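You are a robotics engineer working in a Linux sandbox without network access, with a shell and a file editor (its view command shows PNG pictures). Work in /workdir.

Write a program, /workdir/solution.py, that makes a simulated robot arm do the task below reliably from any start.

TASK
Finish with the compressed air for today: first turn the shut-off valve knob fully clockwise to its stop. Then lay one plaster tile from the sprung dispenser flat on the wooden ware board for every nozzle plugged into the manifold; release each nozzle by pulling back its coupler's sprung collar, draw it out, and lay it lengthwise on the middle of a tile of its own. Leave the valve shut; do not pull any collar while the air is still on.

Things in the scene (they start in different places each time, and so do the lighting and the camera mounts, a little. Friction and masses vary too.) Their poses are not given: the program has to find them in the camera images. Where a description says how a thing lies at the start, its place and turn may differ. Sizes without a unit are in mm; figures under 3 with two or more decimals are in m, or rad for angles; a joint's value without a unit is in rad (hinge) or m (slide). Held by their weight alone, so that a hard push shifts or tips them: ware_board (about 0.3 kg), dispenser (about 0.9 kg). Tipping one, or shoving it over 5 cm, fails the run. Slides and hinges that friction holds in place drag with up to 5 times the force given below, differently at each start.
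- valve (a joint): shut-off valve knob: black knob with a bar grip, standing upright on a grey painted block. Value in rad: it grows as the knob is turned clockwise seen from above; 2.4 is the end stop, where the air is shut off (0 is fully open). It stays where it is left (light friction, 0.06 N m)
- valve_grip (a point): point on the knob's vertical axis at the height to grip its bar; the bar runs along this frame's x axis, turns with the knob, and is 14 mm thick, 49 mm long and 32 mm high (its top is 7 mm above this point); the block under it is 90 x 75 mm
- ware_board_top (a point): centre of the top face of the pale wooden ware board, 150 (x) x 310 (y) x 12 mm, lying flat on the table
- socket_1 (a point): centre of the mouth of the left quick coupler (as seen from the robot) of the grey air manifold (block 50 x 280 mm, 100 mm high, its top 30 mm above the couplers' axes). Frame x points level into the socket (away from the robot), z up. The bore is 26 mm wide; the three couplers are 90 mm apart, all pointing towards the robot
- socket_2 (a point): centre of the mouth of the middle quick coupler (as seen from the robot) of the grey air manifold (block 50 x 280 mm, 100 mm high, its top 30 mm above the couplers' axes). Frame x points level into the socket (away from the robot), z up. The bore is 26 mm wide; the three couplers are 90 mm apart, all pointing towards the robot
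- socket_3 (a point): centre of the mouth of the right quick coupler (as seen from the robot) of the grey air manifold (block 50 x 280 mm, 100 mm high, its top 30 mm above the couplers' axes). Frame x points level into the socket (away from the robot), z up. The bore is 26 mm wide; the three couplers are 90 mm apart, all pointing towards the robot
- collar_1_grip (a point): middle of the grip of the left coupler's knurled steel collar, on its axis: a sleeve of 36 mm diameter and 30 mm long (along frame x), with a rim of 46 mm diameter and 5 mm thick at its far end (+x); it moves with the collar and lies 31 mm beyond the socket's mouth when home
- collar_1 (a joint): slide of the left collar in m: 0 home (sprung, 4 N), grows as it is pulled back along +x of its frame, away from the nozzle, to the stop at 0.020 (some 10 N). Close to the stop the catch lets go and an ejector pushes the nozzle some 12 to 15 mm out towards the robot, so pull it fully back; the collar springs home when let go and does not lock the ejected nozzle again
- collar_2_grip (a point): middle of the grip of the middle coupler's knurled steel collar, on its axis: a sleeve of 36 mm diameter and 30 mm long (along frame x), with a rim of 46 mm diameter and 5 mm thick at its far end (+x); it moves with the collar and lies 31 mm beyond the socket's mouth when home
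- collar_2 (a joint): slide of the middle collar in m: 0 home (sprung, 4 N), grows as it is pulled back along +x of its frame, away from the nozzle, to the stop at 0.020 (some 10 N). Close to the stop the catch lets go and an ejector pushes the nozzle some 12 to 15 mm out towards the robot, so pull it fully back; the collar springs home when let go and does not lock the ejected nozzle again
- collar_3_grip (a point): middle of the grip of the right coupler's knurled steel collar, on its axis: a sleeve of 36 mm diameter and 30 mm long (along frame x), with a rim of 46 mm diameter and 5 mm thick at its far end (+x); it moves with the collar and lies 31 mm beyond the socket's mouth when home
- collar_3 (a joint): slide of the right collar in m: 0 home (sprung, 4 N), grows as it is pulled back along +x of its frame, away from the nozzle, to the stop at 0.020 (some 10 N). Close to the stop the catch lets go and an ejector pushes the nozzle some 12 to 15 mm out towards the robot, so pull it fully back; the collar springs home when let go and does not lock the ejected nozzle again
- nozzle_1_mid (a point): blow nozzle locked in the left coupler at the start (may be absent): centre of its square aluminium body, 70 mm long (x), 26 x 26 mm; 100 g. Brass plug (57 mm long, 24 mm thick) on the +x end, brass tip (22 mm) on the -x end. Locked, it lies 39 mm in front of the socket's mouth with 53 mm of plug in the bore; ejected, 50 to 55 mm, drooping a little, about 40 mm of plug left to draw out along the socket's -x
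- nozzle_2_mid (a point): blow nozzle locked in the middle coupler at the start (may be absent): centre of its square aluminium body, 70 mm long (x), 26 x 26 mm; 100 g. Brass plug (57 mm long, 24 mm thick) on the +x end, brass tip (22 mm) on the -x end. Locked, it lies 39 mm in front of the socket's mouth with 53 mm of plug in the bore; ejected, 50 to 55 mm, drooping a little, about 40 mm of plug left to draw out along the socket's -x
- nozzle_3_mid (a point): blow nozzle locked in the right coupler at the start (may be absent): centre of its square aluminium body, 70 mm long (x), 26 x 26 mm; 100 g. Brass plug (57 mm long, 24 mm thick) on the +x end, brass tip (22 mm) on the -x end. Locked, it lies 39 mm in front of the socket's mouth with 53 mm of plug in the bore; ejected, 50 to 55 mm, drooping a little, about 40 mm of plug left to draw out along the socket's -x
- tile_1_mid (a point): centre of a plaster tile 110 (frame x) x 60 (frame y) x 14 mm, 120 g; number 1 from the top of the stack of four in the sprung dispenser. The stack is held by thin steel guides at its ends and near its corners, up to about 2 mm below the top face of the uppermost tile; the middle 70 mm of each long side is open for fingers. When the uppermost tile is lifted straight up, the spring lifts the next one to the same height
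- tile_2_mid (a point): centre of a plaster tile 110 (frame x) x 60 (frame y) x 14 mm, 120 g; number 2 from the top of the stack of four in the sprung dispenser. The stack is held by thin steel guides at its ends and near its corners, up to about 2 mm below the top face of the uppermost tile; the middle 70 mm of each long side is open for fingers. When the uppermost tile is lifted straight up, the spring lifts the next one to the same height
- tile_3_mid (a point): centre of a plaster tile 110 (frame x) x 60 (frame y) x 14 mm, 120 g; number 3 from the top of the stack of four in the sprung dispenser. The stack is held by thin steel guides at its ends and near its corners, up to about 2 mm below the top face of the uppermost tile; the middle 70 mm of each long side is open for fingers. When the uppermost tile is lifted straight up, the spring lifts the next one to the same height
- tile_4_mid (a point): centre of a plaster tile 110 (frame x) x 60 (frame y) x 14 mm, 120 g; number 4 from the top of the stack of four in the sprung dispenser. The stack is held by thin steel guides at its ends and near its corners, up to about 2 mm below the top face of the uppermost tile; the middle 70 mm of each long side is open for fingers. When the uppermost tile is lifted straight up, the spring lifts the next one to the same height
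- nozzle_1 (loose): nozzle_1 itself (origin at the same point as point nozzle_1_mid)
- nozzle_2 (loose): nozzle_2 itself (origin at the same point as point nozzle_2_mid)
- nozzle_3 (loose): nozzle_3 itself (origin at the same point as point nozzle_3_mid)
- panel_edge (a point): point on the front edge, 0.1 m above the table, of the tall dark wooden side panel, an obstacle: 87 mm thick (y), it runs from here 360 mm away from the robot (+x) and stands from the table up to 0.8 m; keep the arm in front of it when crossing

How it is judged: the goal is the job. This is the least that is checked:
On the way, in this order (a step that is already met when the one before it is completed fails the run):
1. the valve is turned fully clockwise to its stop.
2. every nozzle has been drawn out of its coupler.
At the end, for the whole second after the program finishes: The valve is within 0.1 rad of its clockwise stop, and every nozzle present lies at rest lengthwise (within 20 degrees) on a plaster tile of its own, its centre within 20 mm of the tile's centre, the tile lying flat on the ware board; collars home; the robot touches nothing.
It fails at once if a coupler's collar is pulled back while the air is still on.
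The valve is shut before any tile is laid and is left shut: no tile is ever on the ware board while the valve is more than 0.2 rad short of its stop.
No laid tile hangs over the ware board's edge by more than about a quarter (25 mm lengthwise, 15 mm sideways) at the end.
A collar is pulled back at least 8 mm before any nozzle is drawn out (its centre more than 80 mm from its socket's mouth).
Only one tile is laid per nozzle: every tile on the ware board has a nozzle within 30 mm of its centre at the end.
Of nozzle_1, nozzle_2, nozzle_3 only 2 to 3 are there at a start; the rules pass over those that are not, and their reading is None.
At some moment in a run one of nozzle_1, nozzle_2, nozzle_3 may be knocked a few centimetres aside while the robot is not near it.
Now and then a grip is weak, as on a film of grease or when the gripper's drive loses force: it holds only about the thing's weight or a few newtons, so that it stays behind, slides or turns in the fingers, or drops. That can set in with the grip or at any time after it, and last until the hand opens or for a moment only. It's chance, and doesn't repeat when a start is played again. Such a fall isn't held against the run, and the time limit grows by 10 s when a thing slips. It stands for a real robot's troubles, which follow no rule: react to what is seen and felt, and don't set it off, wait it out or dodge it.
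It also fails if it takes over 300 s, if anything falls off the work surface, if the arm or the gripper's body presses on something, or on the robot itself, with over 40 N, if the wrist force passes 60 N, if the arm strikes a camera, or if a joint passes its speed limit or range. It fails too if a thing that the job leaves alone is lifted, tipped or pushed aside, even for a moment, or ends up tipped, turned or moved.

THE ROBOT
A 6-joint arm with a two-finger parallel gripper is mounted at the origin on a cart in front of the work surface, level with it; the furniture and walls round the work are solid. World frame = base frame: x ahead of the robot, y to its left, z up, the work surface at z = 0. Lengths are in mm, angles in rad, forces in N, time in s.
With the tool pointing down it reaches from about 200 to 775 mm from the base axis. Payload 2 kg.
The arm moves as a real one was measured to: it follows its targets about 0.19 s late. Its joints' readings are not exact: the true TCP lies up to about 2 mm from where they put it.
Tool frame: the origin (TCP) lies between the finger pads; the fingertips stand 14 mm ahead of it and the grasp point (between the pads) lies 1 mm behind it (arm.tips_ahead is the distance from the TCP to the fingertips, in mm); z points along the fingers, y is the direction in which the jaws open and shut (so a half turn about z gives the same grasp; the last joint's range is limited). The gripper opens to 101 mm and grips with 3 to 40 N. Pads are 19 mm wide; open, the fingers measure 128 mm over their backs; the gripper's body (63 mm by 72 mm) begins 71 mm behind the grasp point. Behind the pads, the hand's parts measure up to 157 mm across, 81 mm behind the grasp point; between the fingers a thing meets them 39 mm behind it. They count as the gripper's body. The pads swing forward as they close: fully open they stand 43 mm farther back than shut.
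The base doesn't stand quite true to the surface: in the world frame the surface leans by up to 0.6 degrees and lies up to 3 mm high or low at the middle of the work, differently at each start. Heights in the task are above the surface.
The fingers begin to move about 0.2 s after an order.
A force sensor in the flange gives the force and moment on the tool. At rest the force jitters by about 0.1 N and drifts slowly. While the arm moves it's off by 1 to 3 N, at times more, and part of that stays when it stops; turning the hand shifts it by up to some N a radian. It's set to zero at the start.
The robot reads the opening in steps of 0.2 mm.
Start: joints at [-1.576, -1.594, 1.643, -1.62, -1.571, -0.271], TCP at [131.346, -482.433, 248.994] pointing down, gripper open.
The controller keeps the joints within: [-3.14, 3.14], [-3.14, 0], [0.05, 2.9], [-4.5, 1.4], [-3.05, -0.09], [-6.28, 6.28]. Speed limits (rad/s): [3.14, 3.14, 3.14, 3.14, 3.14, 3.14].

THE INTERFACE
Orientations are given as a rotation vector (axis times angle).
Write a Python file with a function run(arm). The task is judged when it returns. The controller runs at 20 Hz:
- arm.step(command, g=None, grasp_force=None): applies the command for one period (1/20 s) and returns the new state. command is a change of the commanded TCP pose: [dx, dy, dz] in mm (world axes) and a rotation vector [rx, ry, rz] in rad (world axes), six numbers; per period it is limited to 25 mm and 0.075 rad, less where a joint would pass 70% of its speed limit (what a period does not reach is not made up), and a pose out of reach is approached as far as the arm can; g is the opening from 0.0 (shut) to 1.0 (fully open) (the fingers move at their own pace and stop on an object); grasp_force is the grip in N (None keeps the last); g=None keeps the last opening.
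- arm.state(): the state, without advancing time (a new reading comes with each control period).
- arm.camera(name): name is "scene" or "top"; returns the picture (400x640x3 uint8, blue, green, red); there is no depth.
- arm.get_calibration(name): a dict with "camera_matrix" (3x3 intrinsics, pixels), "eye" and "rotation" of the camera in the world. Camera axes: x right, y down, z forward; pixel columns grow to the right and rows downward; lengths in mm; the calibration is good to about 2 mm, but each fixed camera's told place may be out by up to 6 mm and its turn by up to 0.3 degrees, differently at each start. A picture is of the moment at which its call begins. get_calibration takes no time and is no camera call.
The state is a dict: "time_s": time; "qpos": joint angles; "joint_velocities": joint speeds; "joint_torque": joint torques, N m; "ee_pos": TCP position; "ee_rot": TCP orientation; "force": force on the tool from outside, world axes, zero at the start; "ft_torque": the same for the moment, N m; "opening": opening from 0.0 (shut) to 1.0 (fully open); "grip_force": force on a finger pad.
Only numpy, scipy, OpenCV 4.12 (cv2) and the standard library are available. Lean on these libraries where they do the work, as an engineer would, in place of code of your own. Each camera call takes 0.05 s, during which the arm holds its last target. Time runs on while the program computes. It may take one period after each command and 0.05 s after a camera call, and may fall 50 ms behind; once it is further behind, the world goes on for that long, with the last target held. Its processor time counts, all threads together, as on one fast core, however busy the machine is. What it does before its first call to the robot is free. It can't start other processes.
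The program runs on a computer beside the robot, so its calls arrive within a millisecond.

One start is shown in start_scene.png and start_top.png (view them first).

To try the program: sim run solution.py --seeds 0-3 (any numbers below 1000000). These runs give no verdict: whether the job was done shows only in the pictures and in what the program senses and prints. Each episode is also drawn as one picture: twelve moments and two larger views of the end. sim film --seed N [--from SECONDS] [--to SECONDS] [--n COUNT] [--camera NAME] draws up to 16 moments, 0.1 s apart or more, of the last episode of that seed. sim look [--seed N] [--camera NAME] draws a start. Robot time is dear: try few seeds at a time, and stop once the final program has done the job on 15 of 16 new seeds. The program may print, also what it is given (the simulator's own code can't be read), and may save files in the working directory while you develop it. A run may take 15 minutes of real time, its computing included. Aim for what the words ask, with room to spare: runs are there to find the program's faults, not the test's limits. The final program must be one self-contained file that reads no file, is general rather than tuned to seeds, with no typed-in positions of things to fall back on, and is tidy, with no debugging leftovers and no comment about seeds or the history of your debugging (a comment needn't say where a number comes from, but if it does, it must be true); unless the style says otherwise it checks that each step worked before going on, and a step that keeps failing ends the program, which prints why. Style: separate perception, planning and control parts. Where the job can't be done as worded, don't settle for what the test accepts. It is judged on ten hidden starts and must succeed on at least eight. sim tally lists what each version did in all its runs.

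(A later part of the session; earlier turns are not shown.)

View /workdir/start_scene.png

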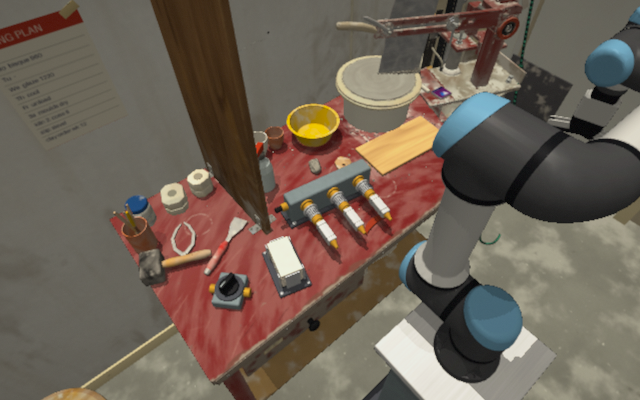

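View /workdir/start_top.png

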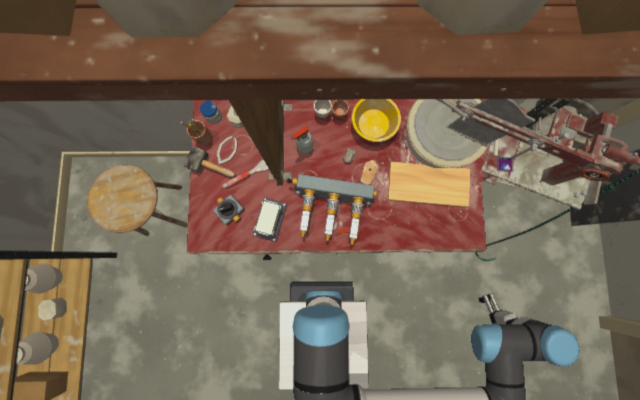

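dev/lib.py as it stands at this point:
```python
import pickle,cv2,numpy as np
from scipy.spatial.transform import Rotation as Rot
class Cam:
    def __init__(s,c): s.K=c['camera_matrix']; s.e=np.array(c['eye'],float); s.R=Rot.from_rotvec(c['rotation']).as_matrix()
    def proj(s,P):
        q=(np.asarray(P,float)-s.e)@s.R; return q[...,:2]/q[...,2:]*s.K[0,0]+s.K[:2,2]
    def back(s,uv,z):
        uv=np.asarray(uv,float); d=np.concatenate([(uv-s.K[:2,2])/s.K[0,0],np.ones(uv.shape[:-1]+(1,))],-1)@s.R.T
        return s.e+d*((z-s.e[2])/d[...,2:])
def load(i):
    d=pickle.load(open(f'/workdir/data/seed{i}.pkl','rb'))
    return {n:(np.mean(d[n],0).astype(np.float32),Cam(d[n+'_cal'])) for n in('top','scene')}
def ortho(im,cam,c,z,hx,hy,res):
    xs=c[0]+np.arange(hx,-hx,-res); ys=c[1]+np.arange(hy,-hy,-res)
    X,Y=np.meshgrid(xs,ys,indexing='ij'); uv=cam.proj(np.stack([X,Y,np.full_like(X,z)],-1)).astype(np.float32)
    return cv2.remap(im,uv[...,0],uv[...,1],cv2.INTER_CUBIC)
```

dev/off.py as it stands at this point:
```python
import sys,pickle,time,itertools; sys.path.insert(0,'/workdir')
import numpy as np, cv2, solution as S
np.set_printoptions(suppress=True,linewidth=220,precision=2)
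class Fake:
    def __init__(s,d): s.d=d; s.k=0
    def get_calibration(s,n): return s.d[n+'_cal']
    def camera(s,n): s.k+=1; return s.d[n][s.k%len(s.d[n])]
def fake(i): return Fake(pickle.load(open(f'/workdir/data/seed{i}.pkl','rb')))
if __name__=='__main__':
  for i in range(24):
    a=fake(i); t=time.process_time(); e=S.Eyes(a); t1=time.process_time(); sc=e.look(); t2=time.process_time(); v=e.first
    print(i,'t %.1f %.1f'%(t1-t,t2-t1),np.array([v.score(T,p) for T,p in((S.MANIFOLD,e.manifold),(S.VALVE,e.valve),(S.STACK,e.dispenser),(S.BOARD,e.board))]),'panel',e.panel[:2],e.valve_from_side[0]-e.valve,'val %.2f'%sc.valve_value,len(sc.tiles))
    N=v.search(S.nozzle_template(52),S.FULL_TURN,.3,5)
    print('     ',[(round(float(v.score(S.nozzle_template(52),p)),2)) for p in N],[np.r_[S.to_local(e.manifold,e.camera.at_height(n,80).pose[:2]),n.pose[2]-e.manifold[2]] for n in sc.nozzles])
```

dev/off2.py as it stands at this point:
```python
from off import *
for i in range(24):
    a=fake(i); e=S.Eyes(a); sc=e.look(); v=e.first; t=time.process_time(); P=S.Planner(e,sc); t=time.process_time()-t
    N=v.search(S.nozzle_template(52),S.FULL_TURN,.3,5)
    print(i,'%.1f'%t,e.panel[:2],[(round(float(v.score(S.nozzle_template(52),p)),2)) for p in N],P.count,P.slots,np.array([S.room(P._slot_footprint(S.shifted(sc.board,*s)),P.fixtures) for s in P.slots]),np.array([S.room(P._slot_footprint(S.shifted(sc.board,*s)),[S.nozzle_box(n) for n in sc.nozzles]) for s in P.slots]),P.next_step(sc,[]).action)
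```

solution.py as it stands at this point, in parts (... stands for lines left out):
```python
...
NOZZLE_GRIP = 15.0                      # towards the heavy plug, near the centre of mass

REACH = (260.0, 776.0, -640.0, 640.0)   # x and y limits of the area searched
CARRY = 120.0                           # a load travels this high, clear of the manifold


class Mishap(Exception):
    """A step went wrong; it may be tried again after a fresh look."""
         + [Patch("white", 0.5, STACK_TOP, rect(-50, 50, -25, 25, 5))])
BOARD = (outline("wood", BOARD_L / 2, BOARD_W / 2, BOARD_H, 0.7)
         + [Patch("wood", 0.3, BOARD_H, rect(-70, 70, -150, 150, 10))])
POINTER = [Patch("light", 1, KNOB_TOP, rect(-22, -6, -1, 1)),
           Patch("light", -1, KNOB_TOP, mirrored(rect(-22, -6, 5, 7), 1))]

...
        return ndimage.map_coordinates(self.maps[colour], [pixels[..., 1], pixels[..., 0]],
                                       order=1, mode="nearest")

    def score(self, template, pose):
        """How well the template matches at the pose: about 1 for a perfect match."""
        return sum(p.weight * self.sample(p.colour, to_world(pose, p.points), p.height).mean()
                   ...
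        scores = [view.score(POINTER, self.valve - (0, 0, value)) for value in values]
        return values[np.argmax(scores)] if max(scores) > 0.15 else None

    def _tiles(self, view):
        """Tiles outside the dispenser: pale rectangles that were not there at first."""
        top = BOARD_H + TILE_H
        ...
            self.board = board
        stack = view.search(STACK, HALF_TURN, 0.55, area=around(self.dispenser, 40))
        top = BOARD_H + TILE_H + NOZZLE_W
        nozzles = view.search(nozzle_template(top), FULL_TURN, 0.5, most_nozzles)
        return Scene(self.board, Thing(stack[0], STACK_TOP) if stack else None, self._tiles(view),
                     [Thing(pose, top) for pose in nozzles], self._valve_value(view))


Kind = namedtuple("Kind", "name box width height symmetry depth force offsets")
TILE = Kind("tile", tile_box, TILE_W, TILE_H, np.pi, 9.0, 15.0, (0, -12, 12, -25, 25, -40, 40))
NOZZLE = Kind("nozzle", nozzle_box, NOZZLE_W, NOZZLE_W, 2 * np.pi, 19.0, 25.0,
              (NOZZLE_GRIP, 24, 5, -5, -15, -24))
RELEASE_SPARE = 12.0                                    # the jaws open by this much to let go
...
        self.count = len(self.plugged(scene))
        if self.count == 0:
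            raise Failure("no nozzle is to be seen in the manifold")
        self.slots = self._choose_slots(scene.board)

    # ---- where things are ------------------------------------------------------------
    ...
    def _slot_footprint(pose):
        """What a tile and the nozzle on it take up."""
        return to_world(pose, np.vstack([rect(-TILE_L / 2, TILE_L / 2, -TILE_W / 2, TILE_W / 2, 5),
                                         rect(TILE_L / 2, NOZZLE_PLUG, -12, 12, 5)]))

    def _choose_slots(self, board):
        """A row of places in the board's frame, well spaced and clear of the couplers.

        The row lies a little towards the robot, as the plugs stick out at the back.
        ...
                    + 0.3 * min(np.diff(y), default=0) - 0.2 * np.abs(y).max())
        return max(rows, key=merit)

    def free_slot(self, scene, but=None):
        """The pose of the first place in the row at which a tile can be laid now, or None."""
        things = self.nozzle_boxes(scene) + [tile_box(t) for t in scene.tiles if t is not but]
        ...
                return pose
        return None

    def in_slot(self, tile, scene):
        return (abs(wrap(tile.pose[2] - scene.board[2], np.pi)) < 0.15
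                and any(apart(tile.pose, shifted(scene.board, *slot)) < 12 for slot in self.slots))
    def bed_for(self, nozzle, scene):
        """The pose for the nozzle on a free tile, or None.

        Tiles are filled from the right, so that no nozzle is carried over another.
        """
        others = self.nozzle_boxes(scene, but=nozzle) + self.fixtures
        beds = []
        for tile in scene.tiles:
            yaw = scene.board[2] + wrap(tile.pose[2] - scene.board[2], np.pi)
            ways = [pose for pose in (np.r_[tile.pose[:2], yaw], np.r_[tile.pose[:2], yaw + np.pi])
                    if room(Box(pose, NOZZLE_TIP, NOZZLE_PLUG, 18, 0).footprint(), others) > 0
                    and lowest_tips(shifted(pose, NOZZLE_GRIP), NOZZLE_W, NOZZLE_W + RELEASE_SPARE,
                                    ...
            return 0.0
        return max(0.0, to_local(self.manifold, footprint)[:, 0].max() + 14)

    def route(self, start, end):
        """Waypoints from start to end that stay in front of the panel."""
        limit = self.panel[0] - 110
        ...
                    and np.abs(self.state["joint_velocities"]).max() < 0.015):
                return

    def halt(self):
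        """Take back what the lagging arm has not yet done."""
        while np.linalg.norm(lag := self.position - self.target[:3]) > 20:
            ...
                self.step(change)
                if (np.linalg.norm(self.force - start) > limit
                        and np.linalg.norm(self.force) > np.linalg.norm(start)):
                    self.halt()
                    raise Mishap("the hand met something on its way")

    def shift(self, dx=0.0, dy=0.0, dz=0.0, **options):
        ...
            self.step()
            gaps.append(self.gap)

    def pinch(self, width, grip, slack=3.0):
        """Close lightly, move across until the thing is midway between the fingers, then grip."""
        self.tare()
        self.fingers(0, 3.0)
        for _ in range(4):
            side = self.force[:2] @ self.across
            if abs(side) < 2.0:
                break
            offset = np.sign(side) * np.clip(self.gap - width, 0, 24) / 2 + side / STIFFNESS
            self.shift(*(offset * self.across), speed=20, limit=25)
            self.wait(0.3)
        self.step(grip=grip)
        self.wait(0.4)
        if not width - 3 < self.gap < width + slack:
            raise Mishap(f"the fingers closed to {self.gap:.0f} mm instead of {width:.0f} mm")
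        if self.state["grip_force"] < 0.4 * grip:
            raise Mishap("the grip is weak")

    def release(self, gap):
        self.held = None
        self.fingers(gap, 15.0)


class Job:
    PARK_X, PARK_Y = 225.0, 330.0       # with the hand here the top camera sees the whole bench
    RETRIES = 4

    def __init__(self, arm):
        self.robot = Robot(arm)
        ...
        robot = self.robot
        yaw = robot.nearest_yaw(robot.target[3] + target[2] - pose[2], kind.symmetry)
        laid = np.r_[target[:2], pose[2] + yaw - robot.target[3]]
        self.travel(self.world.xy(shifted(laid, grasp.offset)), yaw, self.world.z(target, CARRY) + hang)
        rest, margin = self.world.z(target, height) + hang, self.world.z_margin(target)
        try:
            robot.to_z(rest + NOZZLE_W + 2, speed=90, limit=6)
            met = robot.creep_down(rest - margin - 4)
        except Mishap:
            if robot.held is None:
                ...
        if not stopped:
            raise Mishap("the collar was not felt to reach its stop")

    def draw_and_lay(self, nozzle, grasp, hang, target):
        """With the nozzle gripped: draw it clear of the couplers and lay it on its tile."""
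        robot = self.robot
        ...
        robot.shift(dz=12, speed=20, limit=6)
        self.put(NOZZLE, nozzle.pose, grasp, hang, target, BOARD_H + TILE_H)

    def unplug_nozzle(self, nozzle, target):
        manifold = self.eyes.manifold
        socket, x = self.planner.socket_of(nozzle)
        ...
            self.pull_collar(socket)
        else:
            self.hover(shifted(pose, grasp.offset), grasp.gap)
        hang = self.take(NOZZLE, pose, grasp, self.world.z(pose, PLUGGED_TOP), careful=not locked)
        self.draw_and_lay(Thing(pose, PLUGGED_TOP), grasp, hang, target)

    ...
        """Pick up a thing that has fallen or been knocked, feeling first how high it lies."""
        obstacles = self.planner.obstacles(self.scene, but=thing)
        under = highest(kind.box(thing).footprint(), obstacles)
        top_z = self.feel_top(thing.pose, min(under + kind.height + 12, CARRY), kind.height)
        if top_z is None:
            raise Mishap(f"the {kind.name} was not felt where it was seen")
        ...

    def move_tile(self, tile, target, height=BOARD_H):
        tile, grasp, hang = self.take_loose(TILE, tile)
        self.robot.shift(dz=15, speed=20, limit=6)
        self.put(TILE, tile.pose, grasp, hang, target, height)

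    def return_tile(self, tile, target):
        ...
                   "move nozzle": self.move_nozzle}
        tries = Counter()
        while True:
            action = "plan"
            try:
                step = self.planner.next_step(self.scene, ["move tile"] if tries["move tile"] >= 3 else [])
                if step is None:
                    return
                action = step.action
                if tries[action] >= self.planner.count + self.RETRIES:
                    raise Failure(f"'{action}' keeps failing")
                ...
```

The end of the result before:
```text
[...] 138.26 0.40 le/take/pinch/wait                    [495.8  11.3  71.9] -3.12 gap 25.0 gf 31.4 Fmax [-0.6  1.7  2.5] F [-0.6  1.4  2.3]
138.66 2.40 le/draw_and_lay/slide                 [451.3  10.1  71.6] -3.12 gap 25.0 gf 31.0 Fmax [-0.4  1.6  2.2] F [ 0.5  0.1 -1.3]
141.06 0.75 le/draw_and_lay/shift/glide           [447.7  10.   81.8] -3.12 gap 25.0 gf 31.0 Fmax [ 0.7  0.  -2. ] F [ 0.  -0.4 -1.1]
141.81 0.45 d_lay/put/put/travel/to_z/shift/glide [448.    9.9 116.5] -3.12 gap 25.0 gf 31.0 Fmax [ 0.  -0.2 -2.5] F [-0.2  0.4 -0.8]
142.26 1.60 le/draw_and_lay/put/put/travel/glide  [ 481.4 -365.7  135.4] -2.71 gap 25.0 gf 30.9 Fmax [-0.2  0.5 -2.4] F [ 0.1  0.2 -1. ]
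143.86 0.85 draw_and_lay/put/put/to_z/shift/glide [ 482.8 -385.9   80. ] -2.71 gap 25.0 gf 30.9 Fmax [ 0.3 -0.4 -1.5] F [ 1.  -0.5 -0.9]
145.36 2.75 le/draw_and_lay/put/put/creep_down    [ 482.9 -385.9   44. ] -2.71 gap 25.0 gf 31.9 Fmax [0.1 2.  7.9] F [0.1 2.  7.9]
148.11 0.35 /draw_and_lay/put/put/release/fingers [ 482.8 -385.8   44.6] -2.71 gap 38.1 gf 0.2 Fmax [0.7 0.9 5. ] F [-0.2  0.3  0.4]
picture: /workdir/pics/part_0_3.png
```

View /workdir/pics/part_0_3.png

```bash
cd /workdir/dev; python3 - <<'E'
from lib import *
rows=[]
for i in (3,18,20):
    d=load(i); rows.append(np.hstack([ortho(*d[n],(700,-400),z,260,260,1.05) for z in(0,130) for n in d]))
a=np.uint8(np.clip(np.vstack(rows),0,255)); 
for r in range(3):
  for x in range(500,951,50):
    y=int(r*496+(960-x)/1.05); cv2.putText(a,str(x),(0,y+4),0,.4,(255,255,0)); cv2.line(a,(30,y),(1984,y),(255,255,0)) if x in(600,650) else None
cv2.imwrite('/tmp/a.png',a)
E
```

View /tmp/a.png

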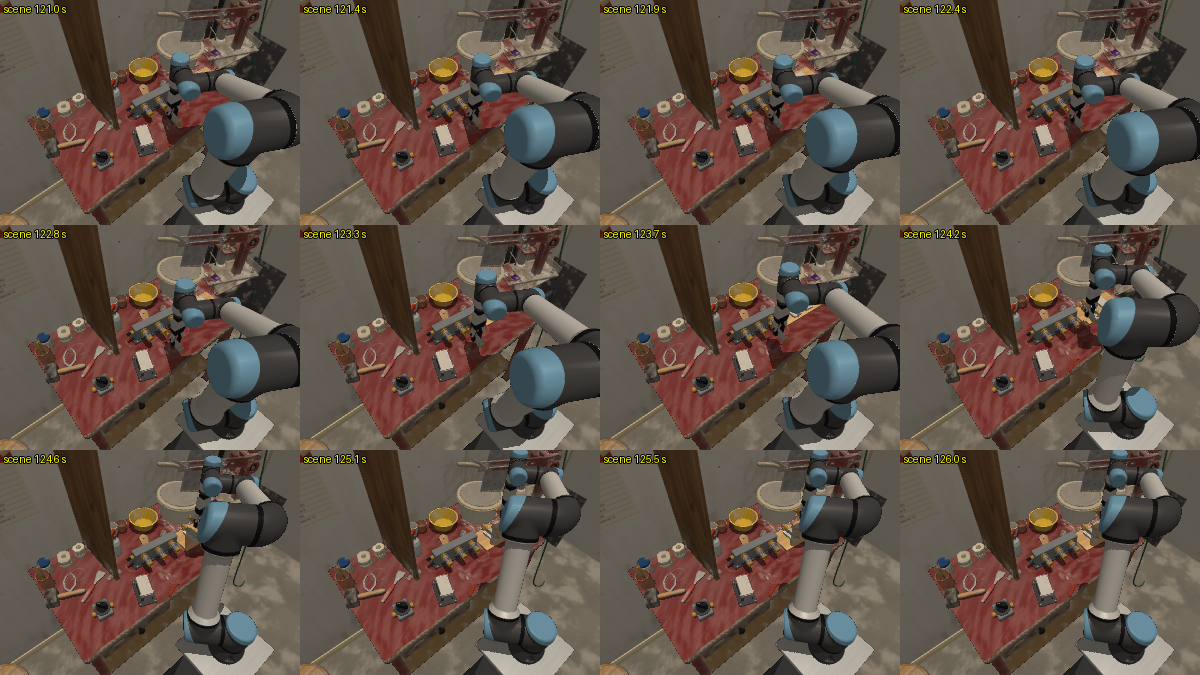

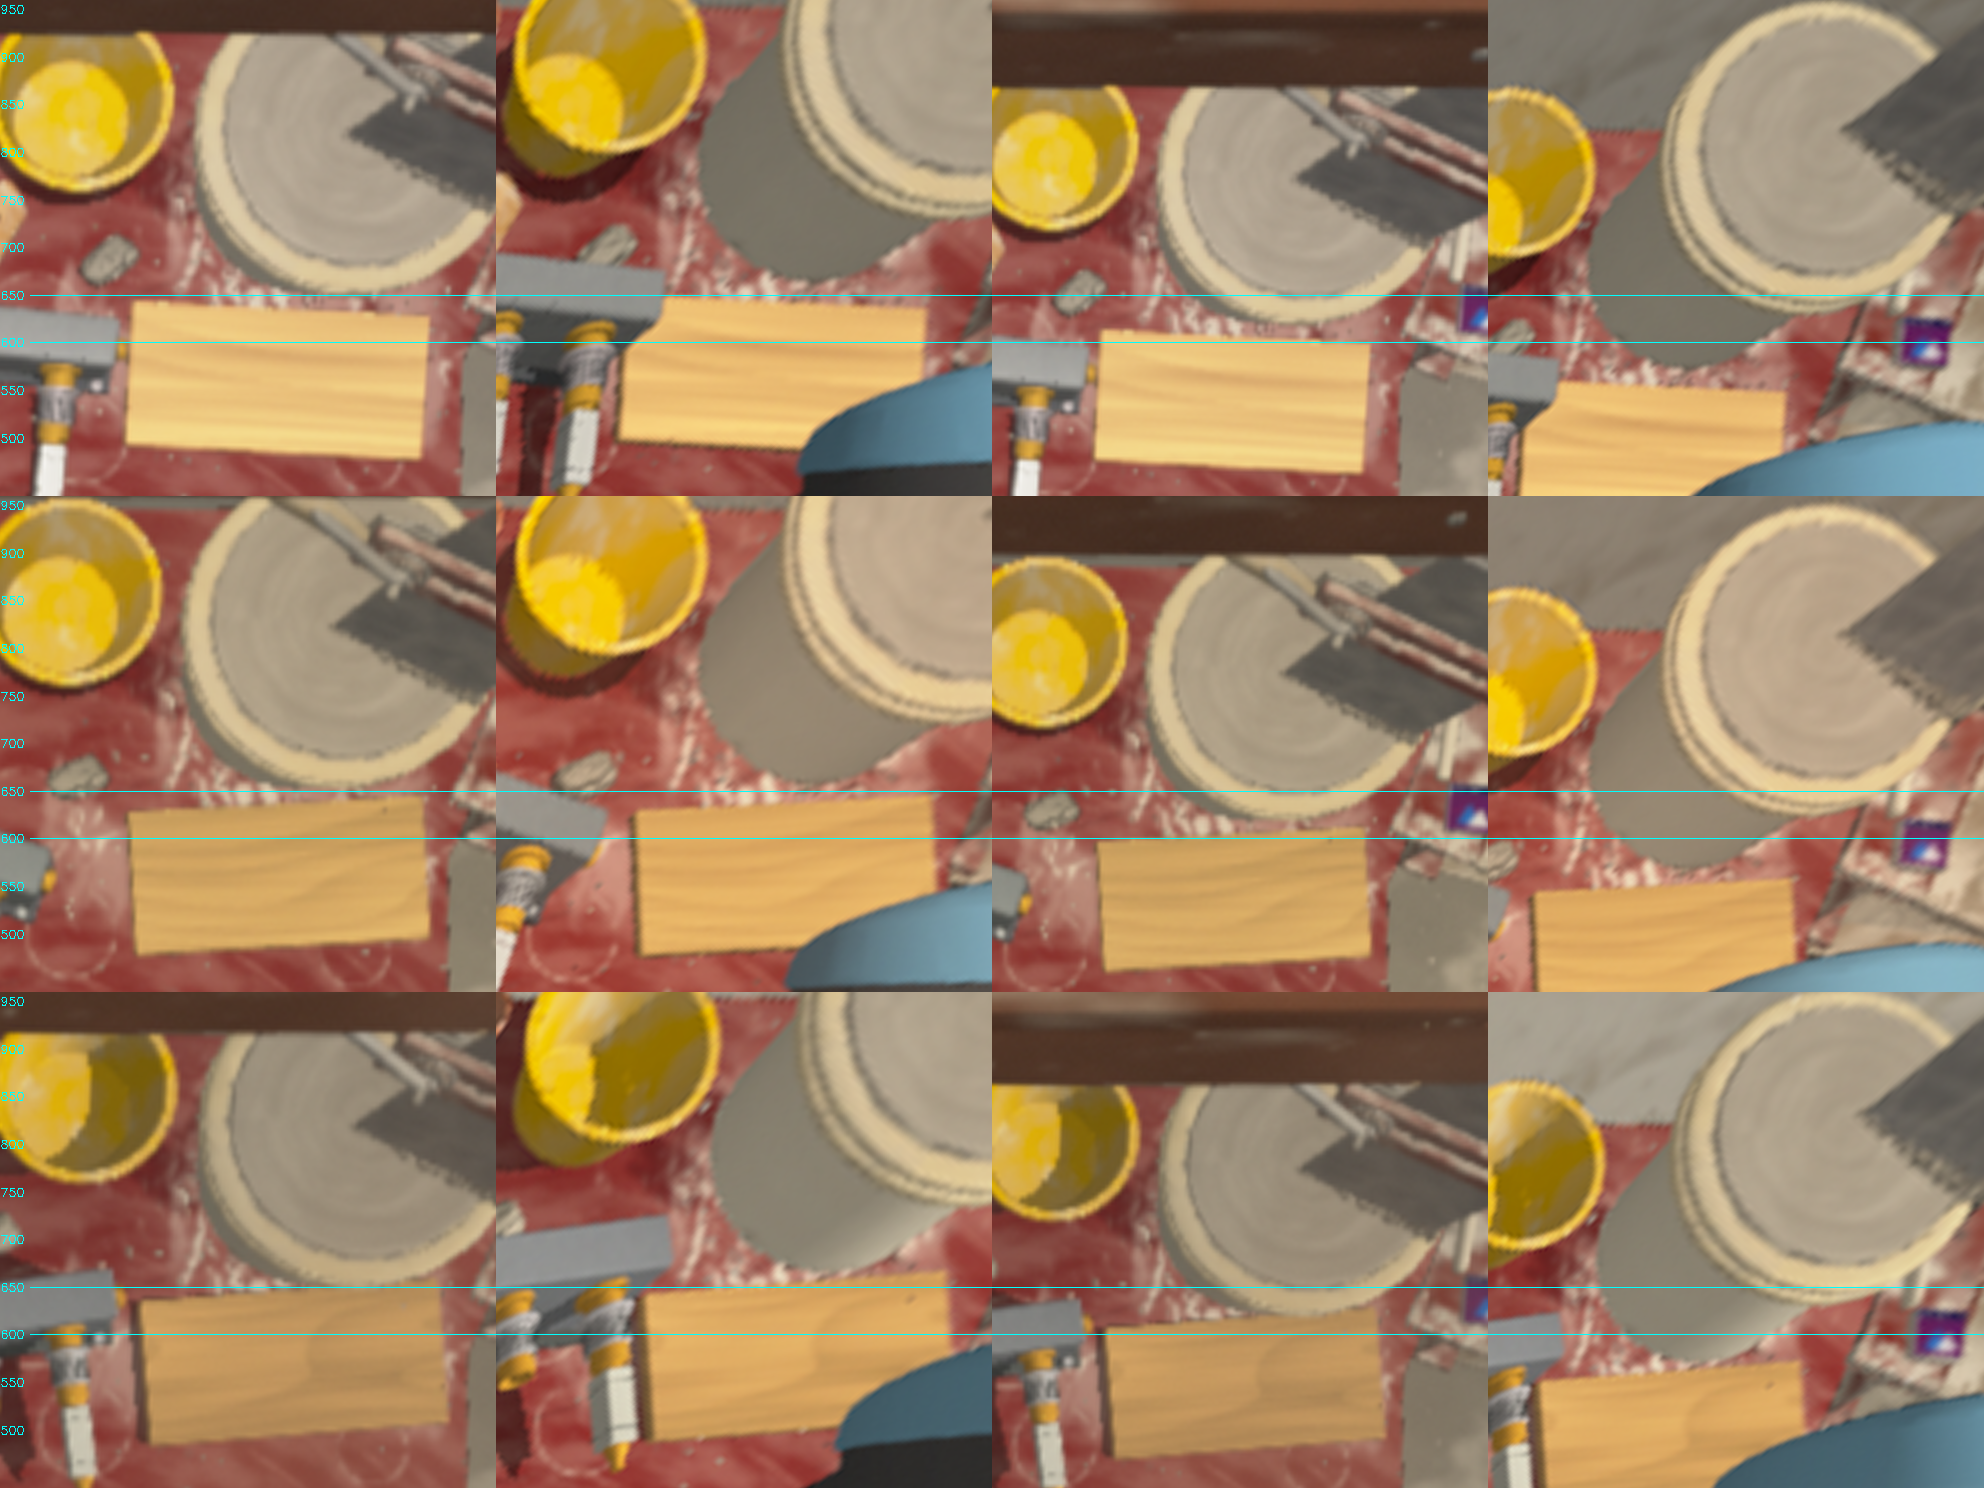

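```bash
cd /workdir; python3 - <<'E'
s=open('solution.py').read()
def rep(a,b):
    global s
    assert s.count(a)==1,(s.count(a),a); s=s.replace(a,b)
def between(a,b,new):
    global s
    i=s.index(a); j=s.index(b,i); s=s[:i]+new+s[j:]
rep("CARRY = 120.0                           # a load travels this high, clear of the manifold\n",
"CARRY = 120.0                           # a load travels this high, clear of the manifold\nLOW_CARRY = 60.0                        # and this high at the back, clear of laid nozzles\n")
# perception: hide nozzles
rep('''    def score(self, template, pose):''','''    def paint_over(self, colour, outlines):
        """Fill the outlines (xy corners, height) in one map from their surroundings."""
        mask = np.zeros(self.maps[colour].shape, np.uint8)
        for corners, height in outlines:
            cv2.fillPoly(mask, [np.int32(16 * self.camera.project(corners, height))], 1, shift=4)
        filled = cv2.inpaint(np.uint8(255 * self.maps[colour]), mask, 2, cv2.INPAINT_NS)
        self.maps[colour] = filled / np.float32(255)

    def score(self, template, pose):''')
between("    def _tiles(self, view):","    def look(",'''    def _tiles(self, view, nozzles):
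        """Tiles outside the dispenser: pale rectangles that were not there at first."""
        view.paint_over("pale", [(to_world(n.pose, NOZZLE_OUTLINE), n.top - 6) for n in nozzles])
        top = BOARD_H + TILE_H
        face = rect(-50, 50, -25, 25, 5)
        return [Thing(pose, top) for pose in view.search(tile_template(top), HALF_TURN, 0.5, 6)
                if self.first.sample("pale", to_world(pose, face), top).mean() < 0.55
                and apart(pose, self.dispenser) > 45]

''')
between("        nozzles = view.search(nozzle_template","\n\n# =====",'''        nozzles = [Thing(pose, top)
                   for pose in view.search(nozzle_template(top), FULL_TURN, 0.5, most_nozzles)]
        return Scene(self.board, Thing(stack[0], STACK_TOP) if stack else None,
                     self._tiles(view, nozzles), nozzles, self._valve_value(view))
''')
rep("POINTER = [","NOZZLE_OUTLINE = [(-60, -7), (-38, -16), (95, -16), (95, 16), (-38, 16), (-60, 7)]\nPOINTER = [")
# planning
rep("np.pi, 9.0, 15.0,","np.pi, 9.0, 12.0,"); rep("2 * np.pi, 19.0, 25.0,","2 * np.pi, 19.0, 16.0,")
rep("rect(TILE_L / 2, NOZZLE_PLUG, -12, 12, 5)","rect(-NOZZLE_PLUG, -TILE_L / 2, -12, 12, 5)")
between("        \"\"\"A row of places","    def free_slot",'''        """A row of places in the board's frame, well spaced and clear of the couplers."""
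        x, ys = -8, range(-116, 117, 2)
        clear = {y: min(25, room(self._slot_footprint(shifted(board, x, y)), self.fixtures)) for y in ys}
        rows = [[first + pitch * i for i in range(self.count)]
                for first in ys for pitch in range(86, 103, 2)
                if first + pitch * (self.count - 1) <= ys[-1]]

        def merit(row):
            return min(clear[y] for y in row) + 0.3 * min(np.diff(row), default=0) - 0.2 * np.abs(row).max()
        return [(x, y) for y in max(rows, key=merit)]

''')
rep('''        Tiles are filled from the right, so that no nozzle is carried over another.
''','''        Tiles are filled from the right, so that no nozzle is carried over another. The
        plug overhangs the board, so it points to the robot, away from what stands behind.
''')
rep("(np.r_[tile.pose[:2], yaw], np.r_[tile.pose[:2], yaw + np.pi])","(np.r_[tile.pose[:2], yaw + np.pi], np.r_[tile.pose[:2], yaw])")
rep('''    def route(self, start, end):''','''    def stand_off(self, kind, pose, grasp, scene):
        """How far in front of `pose` a load should rise or sink.

        Tall things that may overhang stand at the back of the bench, so behind the
        panel's front edge a load is kept low, if the way is clear there.
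        """
        distance = max(0.0, shifted(pose, grasp.offset)[0] - (self.panel[0] - 85))
        tall = [box for box in self.obstacles(scene) if box.top > LOW_CARRY - 5]
        for on_way in (pose - (distance / 2, 0, 0), pose - (distance, 0, 0)):
            if (room(kind.box(Thing(on_way, 0)).footprint(), tall) < 8
                    or lowest_tips(shifted(on_way, grasp.offset), kind.width, kind.width + 6, tall) > LOW_CARRY):
                return 0.0
        return distance

    def route(self, start, end):''')
# control
between("    def halt(self):","    def glide",'''    def back_off(self, direction):
        """Take back what the lagging arm has not yet done, and a little more."""
        goal = self.position - 8 * direction / max(np.linalg.norm(direction), 1e-9)
        while (distance := np.linalg.norm(goal - self.target[:3])) > 1e-6:
            self.step(np.r_[(goal - self.target[:3]) * min(1, 20 / distance), 0])

''')
rep("                    self.halt()\n","                    self.back_off(change[:3])\n")
between("    def pinch(self","    def release",'''    def pinch(self, width, grip, slack=3.0):
        """Grip a thing centrally and firmly; a grip that is felt to be weak is taken anew."""
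        for _ in range(4):
            self._centre_on(width)
            self.step(grip=grip)
            self.wait(0.4)
            if not width - 3 < self.gap < width + slack:
                raise Mishap(f"the fingers closed to {self.gap:.0f} mm instead of {width:.0f} mm")
            if self.state["grip_force"] > 0.6 * grip:
                return
            print(f"{self.state['time_s']:5.1f} s  the grip is weak")
            self.release(self.gap + RELEASE_SPARE)
        raise Mishap("the grip stays weak")

    def _centre_on(self, width):
        """Close lightly, and move across until the thing is midway between the fingers."""
        self.tare()
        self.fingers(0, 3.0)
        for _ in range(4):
            side = self.force[:2] @ self.across
            if abs(side) < 2.0:
                return
            offset = np.sign(side) * np.clip(self.gap - width, 0, 24) / 2 + side / STIFFNESS
            self.shift(*(offset * self.across), speed=20, limit=25)
            self.wait(0.3)

''')
between("        self.travel(self.world.xy(shifted(laid","            met = robot.creep_down(rest - margin - 4)",'''        x, y = self.world.xy(shifted(laid, grasp.offset))
        front = x - self.planner.stand_off(kind, laid, grasp, self.scene)
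        self.travel((front, y), yaw, self.world.z(target, CARRY) + hang)
        rest, margin = self.world.z(target, height) + hang, self.world.z_margin(target)
        near = rest + NOZZLE_W + 2      # from here on, a knocked nozzle could be in the way
        low = max(near, self.world.z(target, LOW_CARRY) + hang)
        try:
            robot.glide((front, y, low, yaw), (x, y, low, yaw), (x, y, near, yaw), speed=90, limit=6)
''')
between("    def draw_and_lay(","    def unplug_nozzle",'''    def lift(self, kind, thing, grasp, hang):
        """Lift a gripped thing, and bring it forward if it lay at the back."""
        robot = self.robot
        robot.shift(dz=12, speed=20, limit=6)
        low = self.world.z(thing.pose, LOW_CARRY) + hang
        if robot.target[2] < low and (distance := self.planner.stand_off(kind, thing.pose, grasp, self.scene)):
            robot.to_z(low, speed=90, limit=6)
            robot.shift(dx=-distance, speed=90, limit=6)

    def draw_and_lay(self, nozzle, grasp, hang, target):
        """With the nozzle gripped: draw it clear of the couplers and lay it on its tile."""
        if not self.robot.slide(-unit(self.eyes.manifold[2]), self.planner.way_out(nozzle), 20, 15):
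            raise Mishap("the nozzle does not come out")
        self.lift(NOZZLE, nozzle, grasp, hang)
        self.put(NOZZLE, nozzle.pose, grasp, hang, target, BOARD_H + TILE_H)

''')
rep("        self.robot.shift(dz=15, speed=20, limit=6)\n","        self.lift(TILE, tile, grasp, hang)\n")
rep("        top_z = self.feel_top(thing.pose, min(under + kind.height + 12, CARRY), kind.height)","        top_z = self.feel_top(shifted(thing.pose, kind.offsets[0]),\n                              min(under + kind.height + 12, CARRY), kind.height)")
rep("careful=not locked)","careful=self.tile_dropped)")
rep('''                if step is None:
                    return
''','''                if step is None:        # a second look makes sure that all is at rest
                    self.look()
                    step = self.planner.next_step(self.scene, given_up)
                if step is None:
                    return
''')
rep('''                step = self.planner.next_step(self.scene, ["move tile"] if tries["move tile"] >= 3 else [])
''','''                step = self.planner.next_step(self.scene, given_up)
''')
rep('''            action = "plan"
''','''            action = "plan"
            given_up = ["move tile"] if tries["move tile"] >= 3 else []     # then the spare is used
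''')
open('solution.py','w').write(s)
E
cat > dev/replay.py <<'E'
from off import *
import glob
class Rep:
    def __init__(s,D): s.D=D; s.k=0
    def get_calibration(s,n): return s.D['cal'][n]
    def camera(s,n): s.k+=1; assert s.D['pics'][s.k-1][0]==n; return s.D['pics'][s.k-1][2]
for f in sys.argv[1:]:
    D=pickle.load(open(f,'rb')); a=Rep(D); e=S.Eyes(a); sc=e.look(); P=S.Planner(e,sc); print(f)
    while a.k<len(D['pics']):
        k=a.k; sc=e.look(P.count); a.k=k; v=S.View(a,'top')
        ns=[v.score(S.nozzle_template(52),n.pose) for n in sc.nozzles]; e._tiles(v,sc.nozzles)
        loc=lambda t:np.r_[S.to_local(sc.board,t.pose[:2]),t.pose[2]-sc.board[2]]
        try: st=P.next_step(sc,[]); st=st and st.action
        except S.Mishap as m: st=str(m)
        print(' %.0f'%D['pics'][k][1],'T',*['%s %.2f'%(loc(t).round(2),v.score(S.tile_template(26),t.pose)) for t in sc.tiles],'N',np.array(ns),st)
E
cd dev; python3 replay.py ../data/run_{864821291860,935658706494,29919644680,93131736292,235575011108}.pkl; python3 off2.py | cut -c1-160 | sed -n '4p;8p;10p;21p;24p'; sim film --seed 2 --from 78 --to 81 --n 12 --camera top
```

```text
../data/run_864821291860.pkl
 20 T N [0.86 0.85] fetch tile
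 39 T [ -7.73 -49.31   0.  ] 0.81 N [0.86 0.85] fetch tile
 55 T [ -7.69 -49.27   0.  ] 0.81 [-8.27 52.48 -0.01] 0.80 N [0.89 0.86] unplug nozzle
 83 T [-8.39 52.44 -0.01] 0.80 [ -8.29 -49.28  -0.01] 0.71 N [0.95 0.86] move nozzle
 102 T [ -7.59 -49.27   0.  ] 0.81 [-8.52 52.39 -0.01] 0.74 N [0.92 0.86] unplug nozzle
 126 T [ -7.7  -49.28  -0.  ] 0.75 [-8.28 52.46 -0.01] 0.74 N [0.92 0.91] None
../data/run_935658706494.pkl
 18 T N [0.86 0.81] fetch tile
 37 T [-13.22 -52.16   0.02] 0.81 N [0.86 0.81] fetch tile
 54 T [-13.16  49.16   0.02] 0.81 [-13.12 -52.07   0.02] 0.81 N [0.86 0.81] unplug nozzle
 81 T [-13.57  50.73  -0.  ] 0.74 [-13.32 -53.54   0.  ] 0.71 N [0.98 0.82] move nozzle
 100 T [-13.03 -52.19   0.02] 0.81 [-13.72  50.07   0.01] 0.75 N [0.91 0.81] unplug nozzle
 115 T [-13.11 -52.15   0.02] 0.81 [-13.72  50.11   0.01] 0.75 N [0.91 0.9 ] unplug nozzle
 128 T [-13.07 -52.22   0.02] 0.81 [-13.69  50.11   0.01] 0.75 N [0.91 0.9 ] unplug nozzle
 151 T [-13.1  -53.18  -0.  ] 0.73 [-13.61  50.86  -0.  ] 0.68 N [1.   0.91] move nozzle
 172 T [-13.76 -52.25   0.02] 0.75 [-13.69  50.05   0.01] 0.75 N [0.91 0.91] None
../data/run_29919644680.pkl
 17 T N [0.84 0.8 ] fetch tile
 36 T [ -5.64 -51.75   0.02] 0.78 N [0.84 0.8 ] fetch tile
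 52 T [-6.18 50.19  0.02] 0.81 [ -5.79 -51.67   0.02] 0.78 N [0.82 0.8 ] unplug nozzle
 68 T [-6.15 50.16  0.02] 0.81 [ -5.77 -51.71   0.02] 0.78 N [0.87 0.8 ] unplug nozzle
 87 T [-6.12 50.85  0.  ] 0.79 [ -3.34 -51.51  -0.04] 0.70 N [0.93 0.8 ] move nozzle
 109 T [ -3.18 -50.2   -0.03] 0.79 [-6.29 50.26  0.02] 0.73 N [0.81 0.8 ] unplug nozzle
 128 T [ -5.22 -48.69  -0.  ] 0.79 [-6.54 50.38  0.03] 0.70 N [0.91 0.9 ] move nozzle
 150 T [ -5.25 -48.66  -0.  ] 0.79 [-6.55 50.3   0.02] 0.73 N [0.9  0.82] move nozzle
 165 T [ -5.16 -48.64  -0.  ] 0.79 [-6.49 50.29  0.02] 0.73 N [0.9  0.82] move nozzle
 180 T [ -5.28 -48.62  -0.  ] 0.79 [-6.57 50.34  0.02] 0.72 N [0.9  0.82] move nozzle
 207 T [-6.27 50.27  0.02] 0.73 [ -5.04 -48.67  -0.  ] 0.72 N [0.89 0.82] move nozzle
 228 T [-6.3  50.29  0.02] 0.73 [ -5.97 -48.68  -0.  ] 0.72 N [0.84 0.82] None
../data/run_93131736292.pkl
 17 T N [0.84 0.84 0.83] fetch tile
 34 T [ -14.76 -114.88   -0.02] 0.78 N [0.84 0.84 0.82] move tile
 47 T [ -14.57 -114.94   -0.02] 0.78 [-12.94 -32.28   0.01] 0.77 N [0.85 0.84 0.83] move tile
 71 T [-12.68 -32.49   0.02] 0.77 [ -13.92 -114.95   -0.02] 0.73 N [0.91 0.84 0.83] move tile
 84 T [-14.07  51.58   0.03] 0.80 [-12.62 -32.24   0.02] 0.77 [ -14.32 -114.84   -0.02] 0.73 N [0.91 0.84 0.83] move tile
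 105 T [-14.06  51.49   0.03] 0.80 [-13.03 -32.14   0.02] 0.73 [ -13.87 -114.82   -0.02] 0.70 N [0.94 0.91 0.83] move tile
 125 T [-13.92  51.62   0.03] 0.73 [-13.24 -31.1   -0.01] 0.71 [ -14.14 -114.83   -0.02] 0.70 N [0.93 0.91 0.85] None
../data/run_235575011108.pkl
 18 T N [0.73 0.72 0.72] fetch tile
 36 T [  -4.02 -103.35    0.  ] 0.80 N [0.73 0.72 0.71] fetch tile
 51 T [-4.42 -0.76  0.01] 0.81 [  -3.99 -103.29    0.  ] 0.80 N [0.73 0.72 0.71] fetch tile
 66 T [ -4.68 101.51   0.01] 0.81 [-4.54 -0.61  0.01] 0.81 [  -3.99 -103.13    0.01] 0.79 N [0.73 0.72 0.7 ] unplug nozzle
 90 T [ -4.82 101.42   0.01] 0.82 [-4.49 -0.64  0.01] 0.81 [  -4.51 -103.22    0.  ] 0.73 N [0.74 0.72 0.72] unplug nozzle
 108 T [ -4.79 101.44   0.01] 0.81 [-4.46 -0.65  0.01] 0.81 [  -4.6 -103.2    0. ] 0.73 N [0.78 0.73 0.72] unplug nozzle
 122 T [ -4.8  101.4    0.01] 0.82 [-4.6  -0.72  0.01] 0.75 [  -4.47 -103.23    0.  ] 0.72 N [0.74 0.72 0.72] unplug nozzle
 144 T [-4.45 -0.73  0.01] 0.74 [ -5.44 101.35   0.  ] 0.74 [  -4.5 -103.3    0. ] 0.72 N [0.72 0.72 0.72] None
3 0.1 [592. 162.] [0.84, 0.8] 2 [(-8, -52), (-8, 50)] [204.33 102.33] [241.55 139.55] fetch tile
7 0.1 [588. 162.] [0.84, 0.83] 2 [(-8, -50), (-8, 52)] [62.16 14.65] [67.22  0.  ] fetch tile
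9 0.0 [588.   166.74] [0.84, 0.83, 0.81] 3 [(-8, -114), (-8, -28), (-8, 58)] [195.58 111.86  25.96] [194.16 108.16  22.21] fetch tile
20 0.1 [592.   155.69] [0.78, 0.78] 2 [(-8, -52), (-8, 50)] [219.92 117.92] [244.73 142.86] fetch tile
23 0.1 [592. 158.] [0.84, 0.84, 0.83] 3 [(-8, -102), (-8, 0), (-8, 102)] [146.53  52.35  19.52] [156.77  55.45   0.  ] fetch tile
picture: /workdir/dev/pics/part_0_2.png
```

View /workdir/dev/pics/part_0_2.png

```bash
cd /workdir; python3 - <<'E'
s=open('solution.py').read()
def rep(a,b):
    global s
    assert s.count(a)==1,(s.count(a),a); s=s.replace(a,b)
def between(a,b,new):
    global s
    i=s.index(a); j=s.index(b,i); s=s[:i]+new+s[j:]
rep("self._choose_slots(scene.board)","self._choose_slots(scene)")
between("    def _choose_slots","    def in_slot",'''    def _tile_fits(self, pose, boxes):
        return (room(self._slot_footprint(pose), boxes) > 4
                and lowest_tips(pose, TILE_W, TILE_W + RELEASE_SPARE + 4, boxes) < BOARD_H + 3)

    def _choose_slots(self, scene):
        """A row of places in the board's frame: clear of the couplers, well spaced and
        centred, and as far as may be not under a nozzle."""
        x, ys = -8, range(-116, 117, 2)
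        poses = {y: shifted(scene.board, x, y) for y in ys}
        clear = {y: min(25, room(self._slot_footprint(poses[y]), self.fixtures)) for y in ys}
        free = {y: self._tile_fits(poses[y], self.nozzle_boxes(scene)) for y in ys}
        rows = [[first + pitch * i for i in range(self.count)]
                for first in ys for pitch in range(86, 103, 2)
                if first + pitch * (self.count - 1) <= ys[-1]]

        def merit(row):
            return (min(clear[y] for y in row) + 15 * sum(free[y] for y in row)
                    + 0.3 * min(np.diff(row), default=0) - 0.2 * np.abs(row).max())
        return [(x, y) for y in max(rows, key=merit)]

    def free_slot(self, scene, but=None):
        """The pose of the first place in the row at which a tile can be laid now, or None."""
        things = self.nozzle_boxes(scene) + [tile_box(t) for t in scene.tiles if t is not but]
        poses = (shifted(scene.board, *slot) for slot in self.slots)
        return next((pose for pose in poses if self._tile_fits(pose, things)), None)

''')
open('solution.py','w').write(s)
E
cd dev; python3 off2.py | cut -c1-160 | sed -n '4p;8p;10p;21p;24p'; python3 - <<'E'
from off import *
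# does a third tile still fit between two laid nozzles at the tightest pitch?
a=fake(9); e=S.Eyes(a); sc=e.look(); P=S.Planner(e,sc)
for err in (0,3,6,9):
    b=sc.board; t=S.Thing(S.shifted(b,-8,-86+err),26); n=S.Thing(S.shifted(b,-8,-86+err)+(0,0,np.pi),52)
    print(err,P._tile_fits(S.shifted(b,-8,0),[S.tile_box(t),S.nozzle_box(n)]))
E
```

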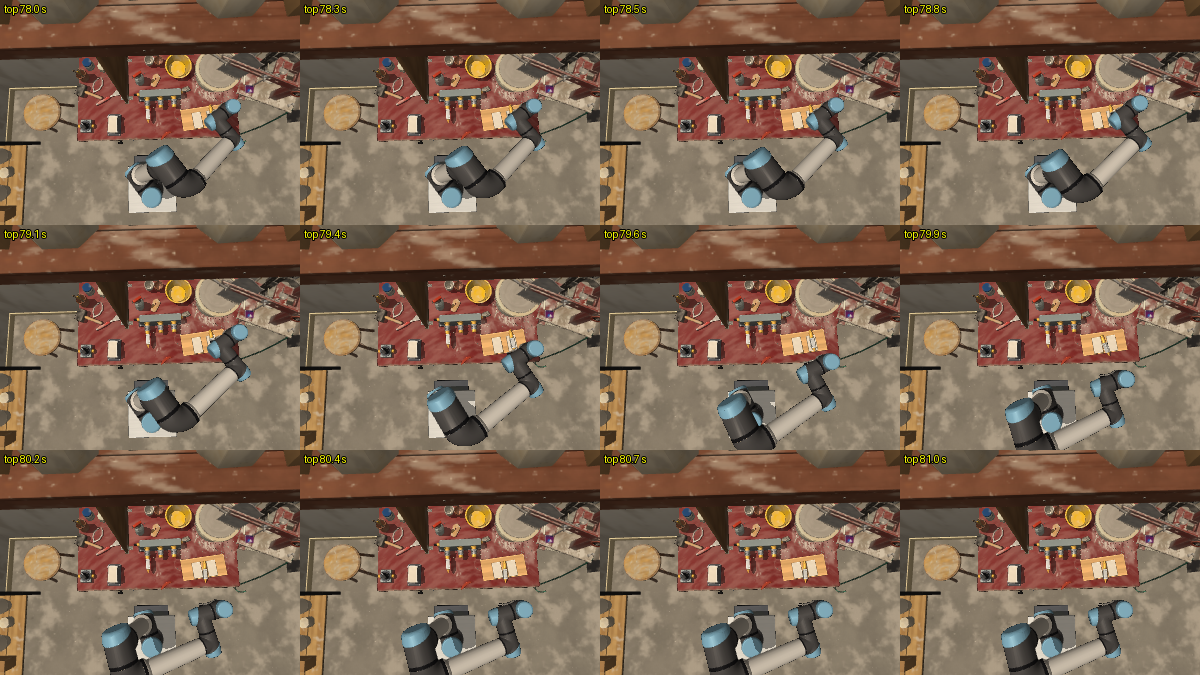

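```text
3 0.2 [592. 162.] [0.84, 0.8] 2 [(-8, -52), (-8, 50)] [204.33 102.33] [241.55 139.55] fetch tile
7 0.1 [588. 162.] [0.84, 0.83] 2 [(-8, -112), (-8, -10)] [112.41  25.09] [127.34  28.43] fetch tile
9 0.1 [588.   166.74] [0.84, 0.83, 0.81] 3 [(-8, -114), (-8, -28), (-8, 58)] [195.58 111.86  25.96] [194.16 108.16  22.21] fetch tile
20 0.1 [592.   155.69] [0.78, 0.78] 2 [(-8, -52), (-8, 50)] [219.92 117.92] [244.73 142.86] fetch tile
23 0.1 [592. 158.] [0.84, 0.84, 0.83] 3 [(-8, -102), (-8, 0), (-8, 102)] [146.53  52.35  19.52] [156.77  55.45   0.  ] fetch tile
0 True
3 False
6 False
9 False
```

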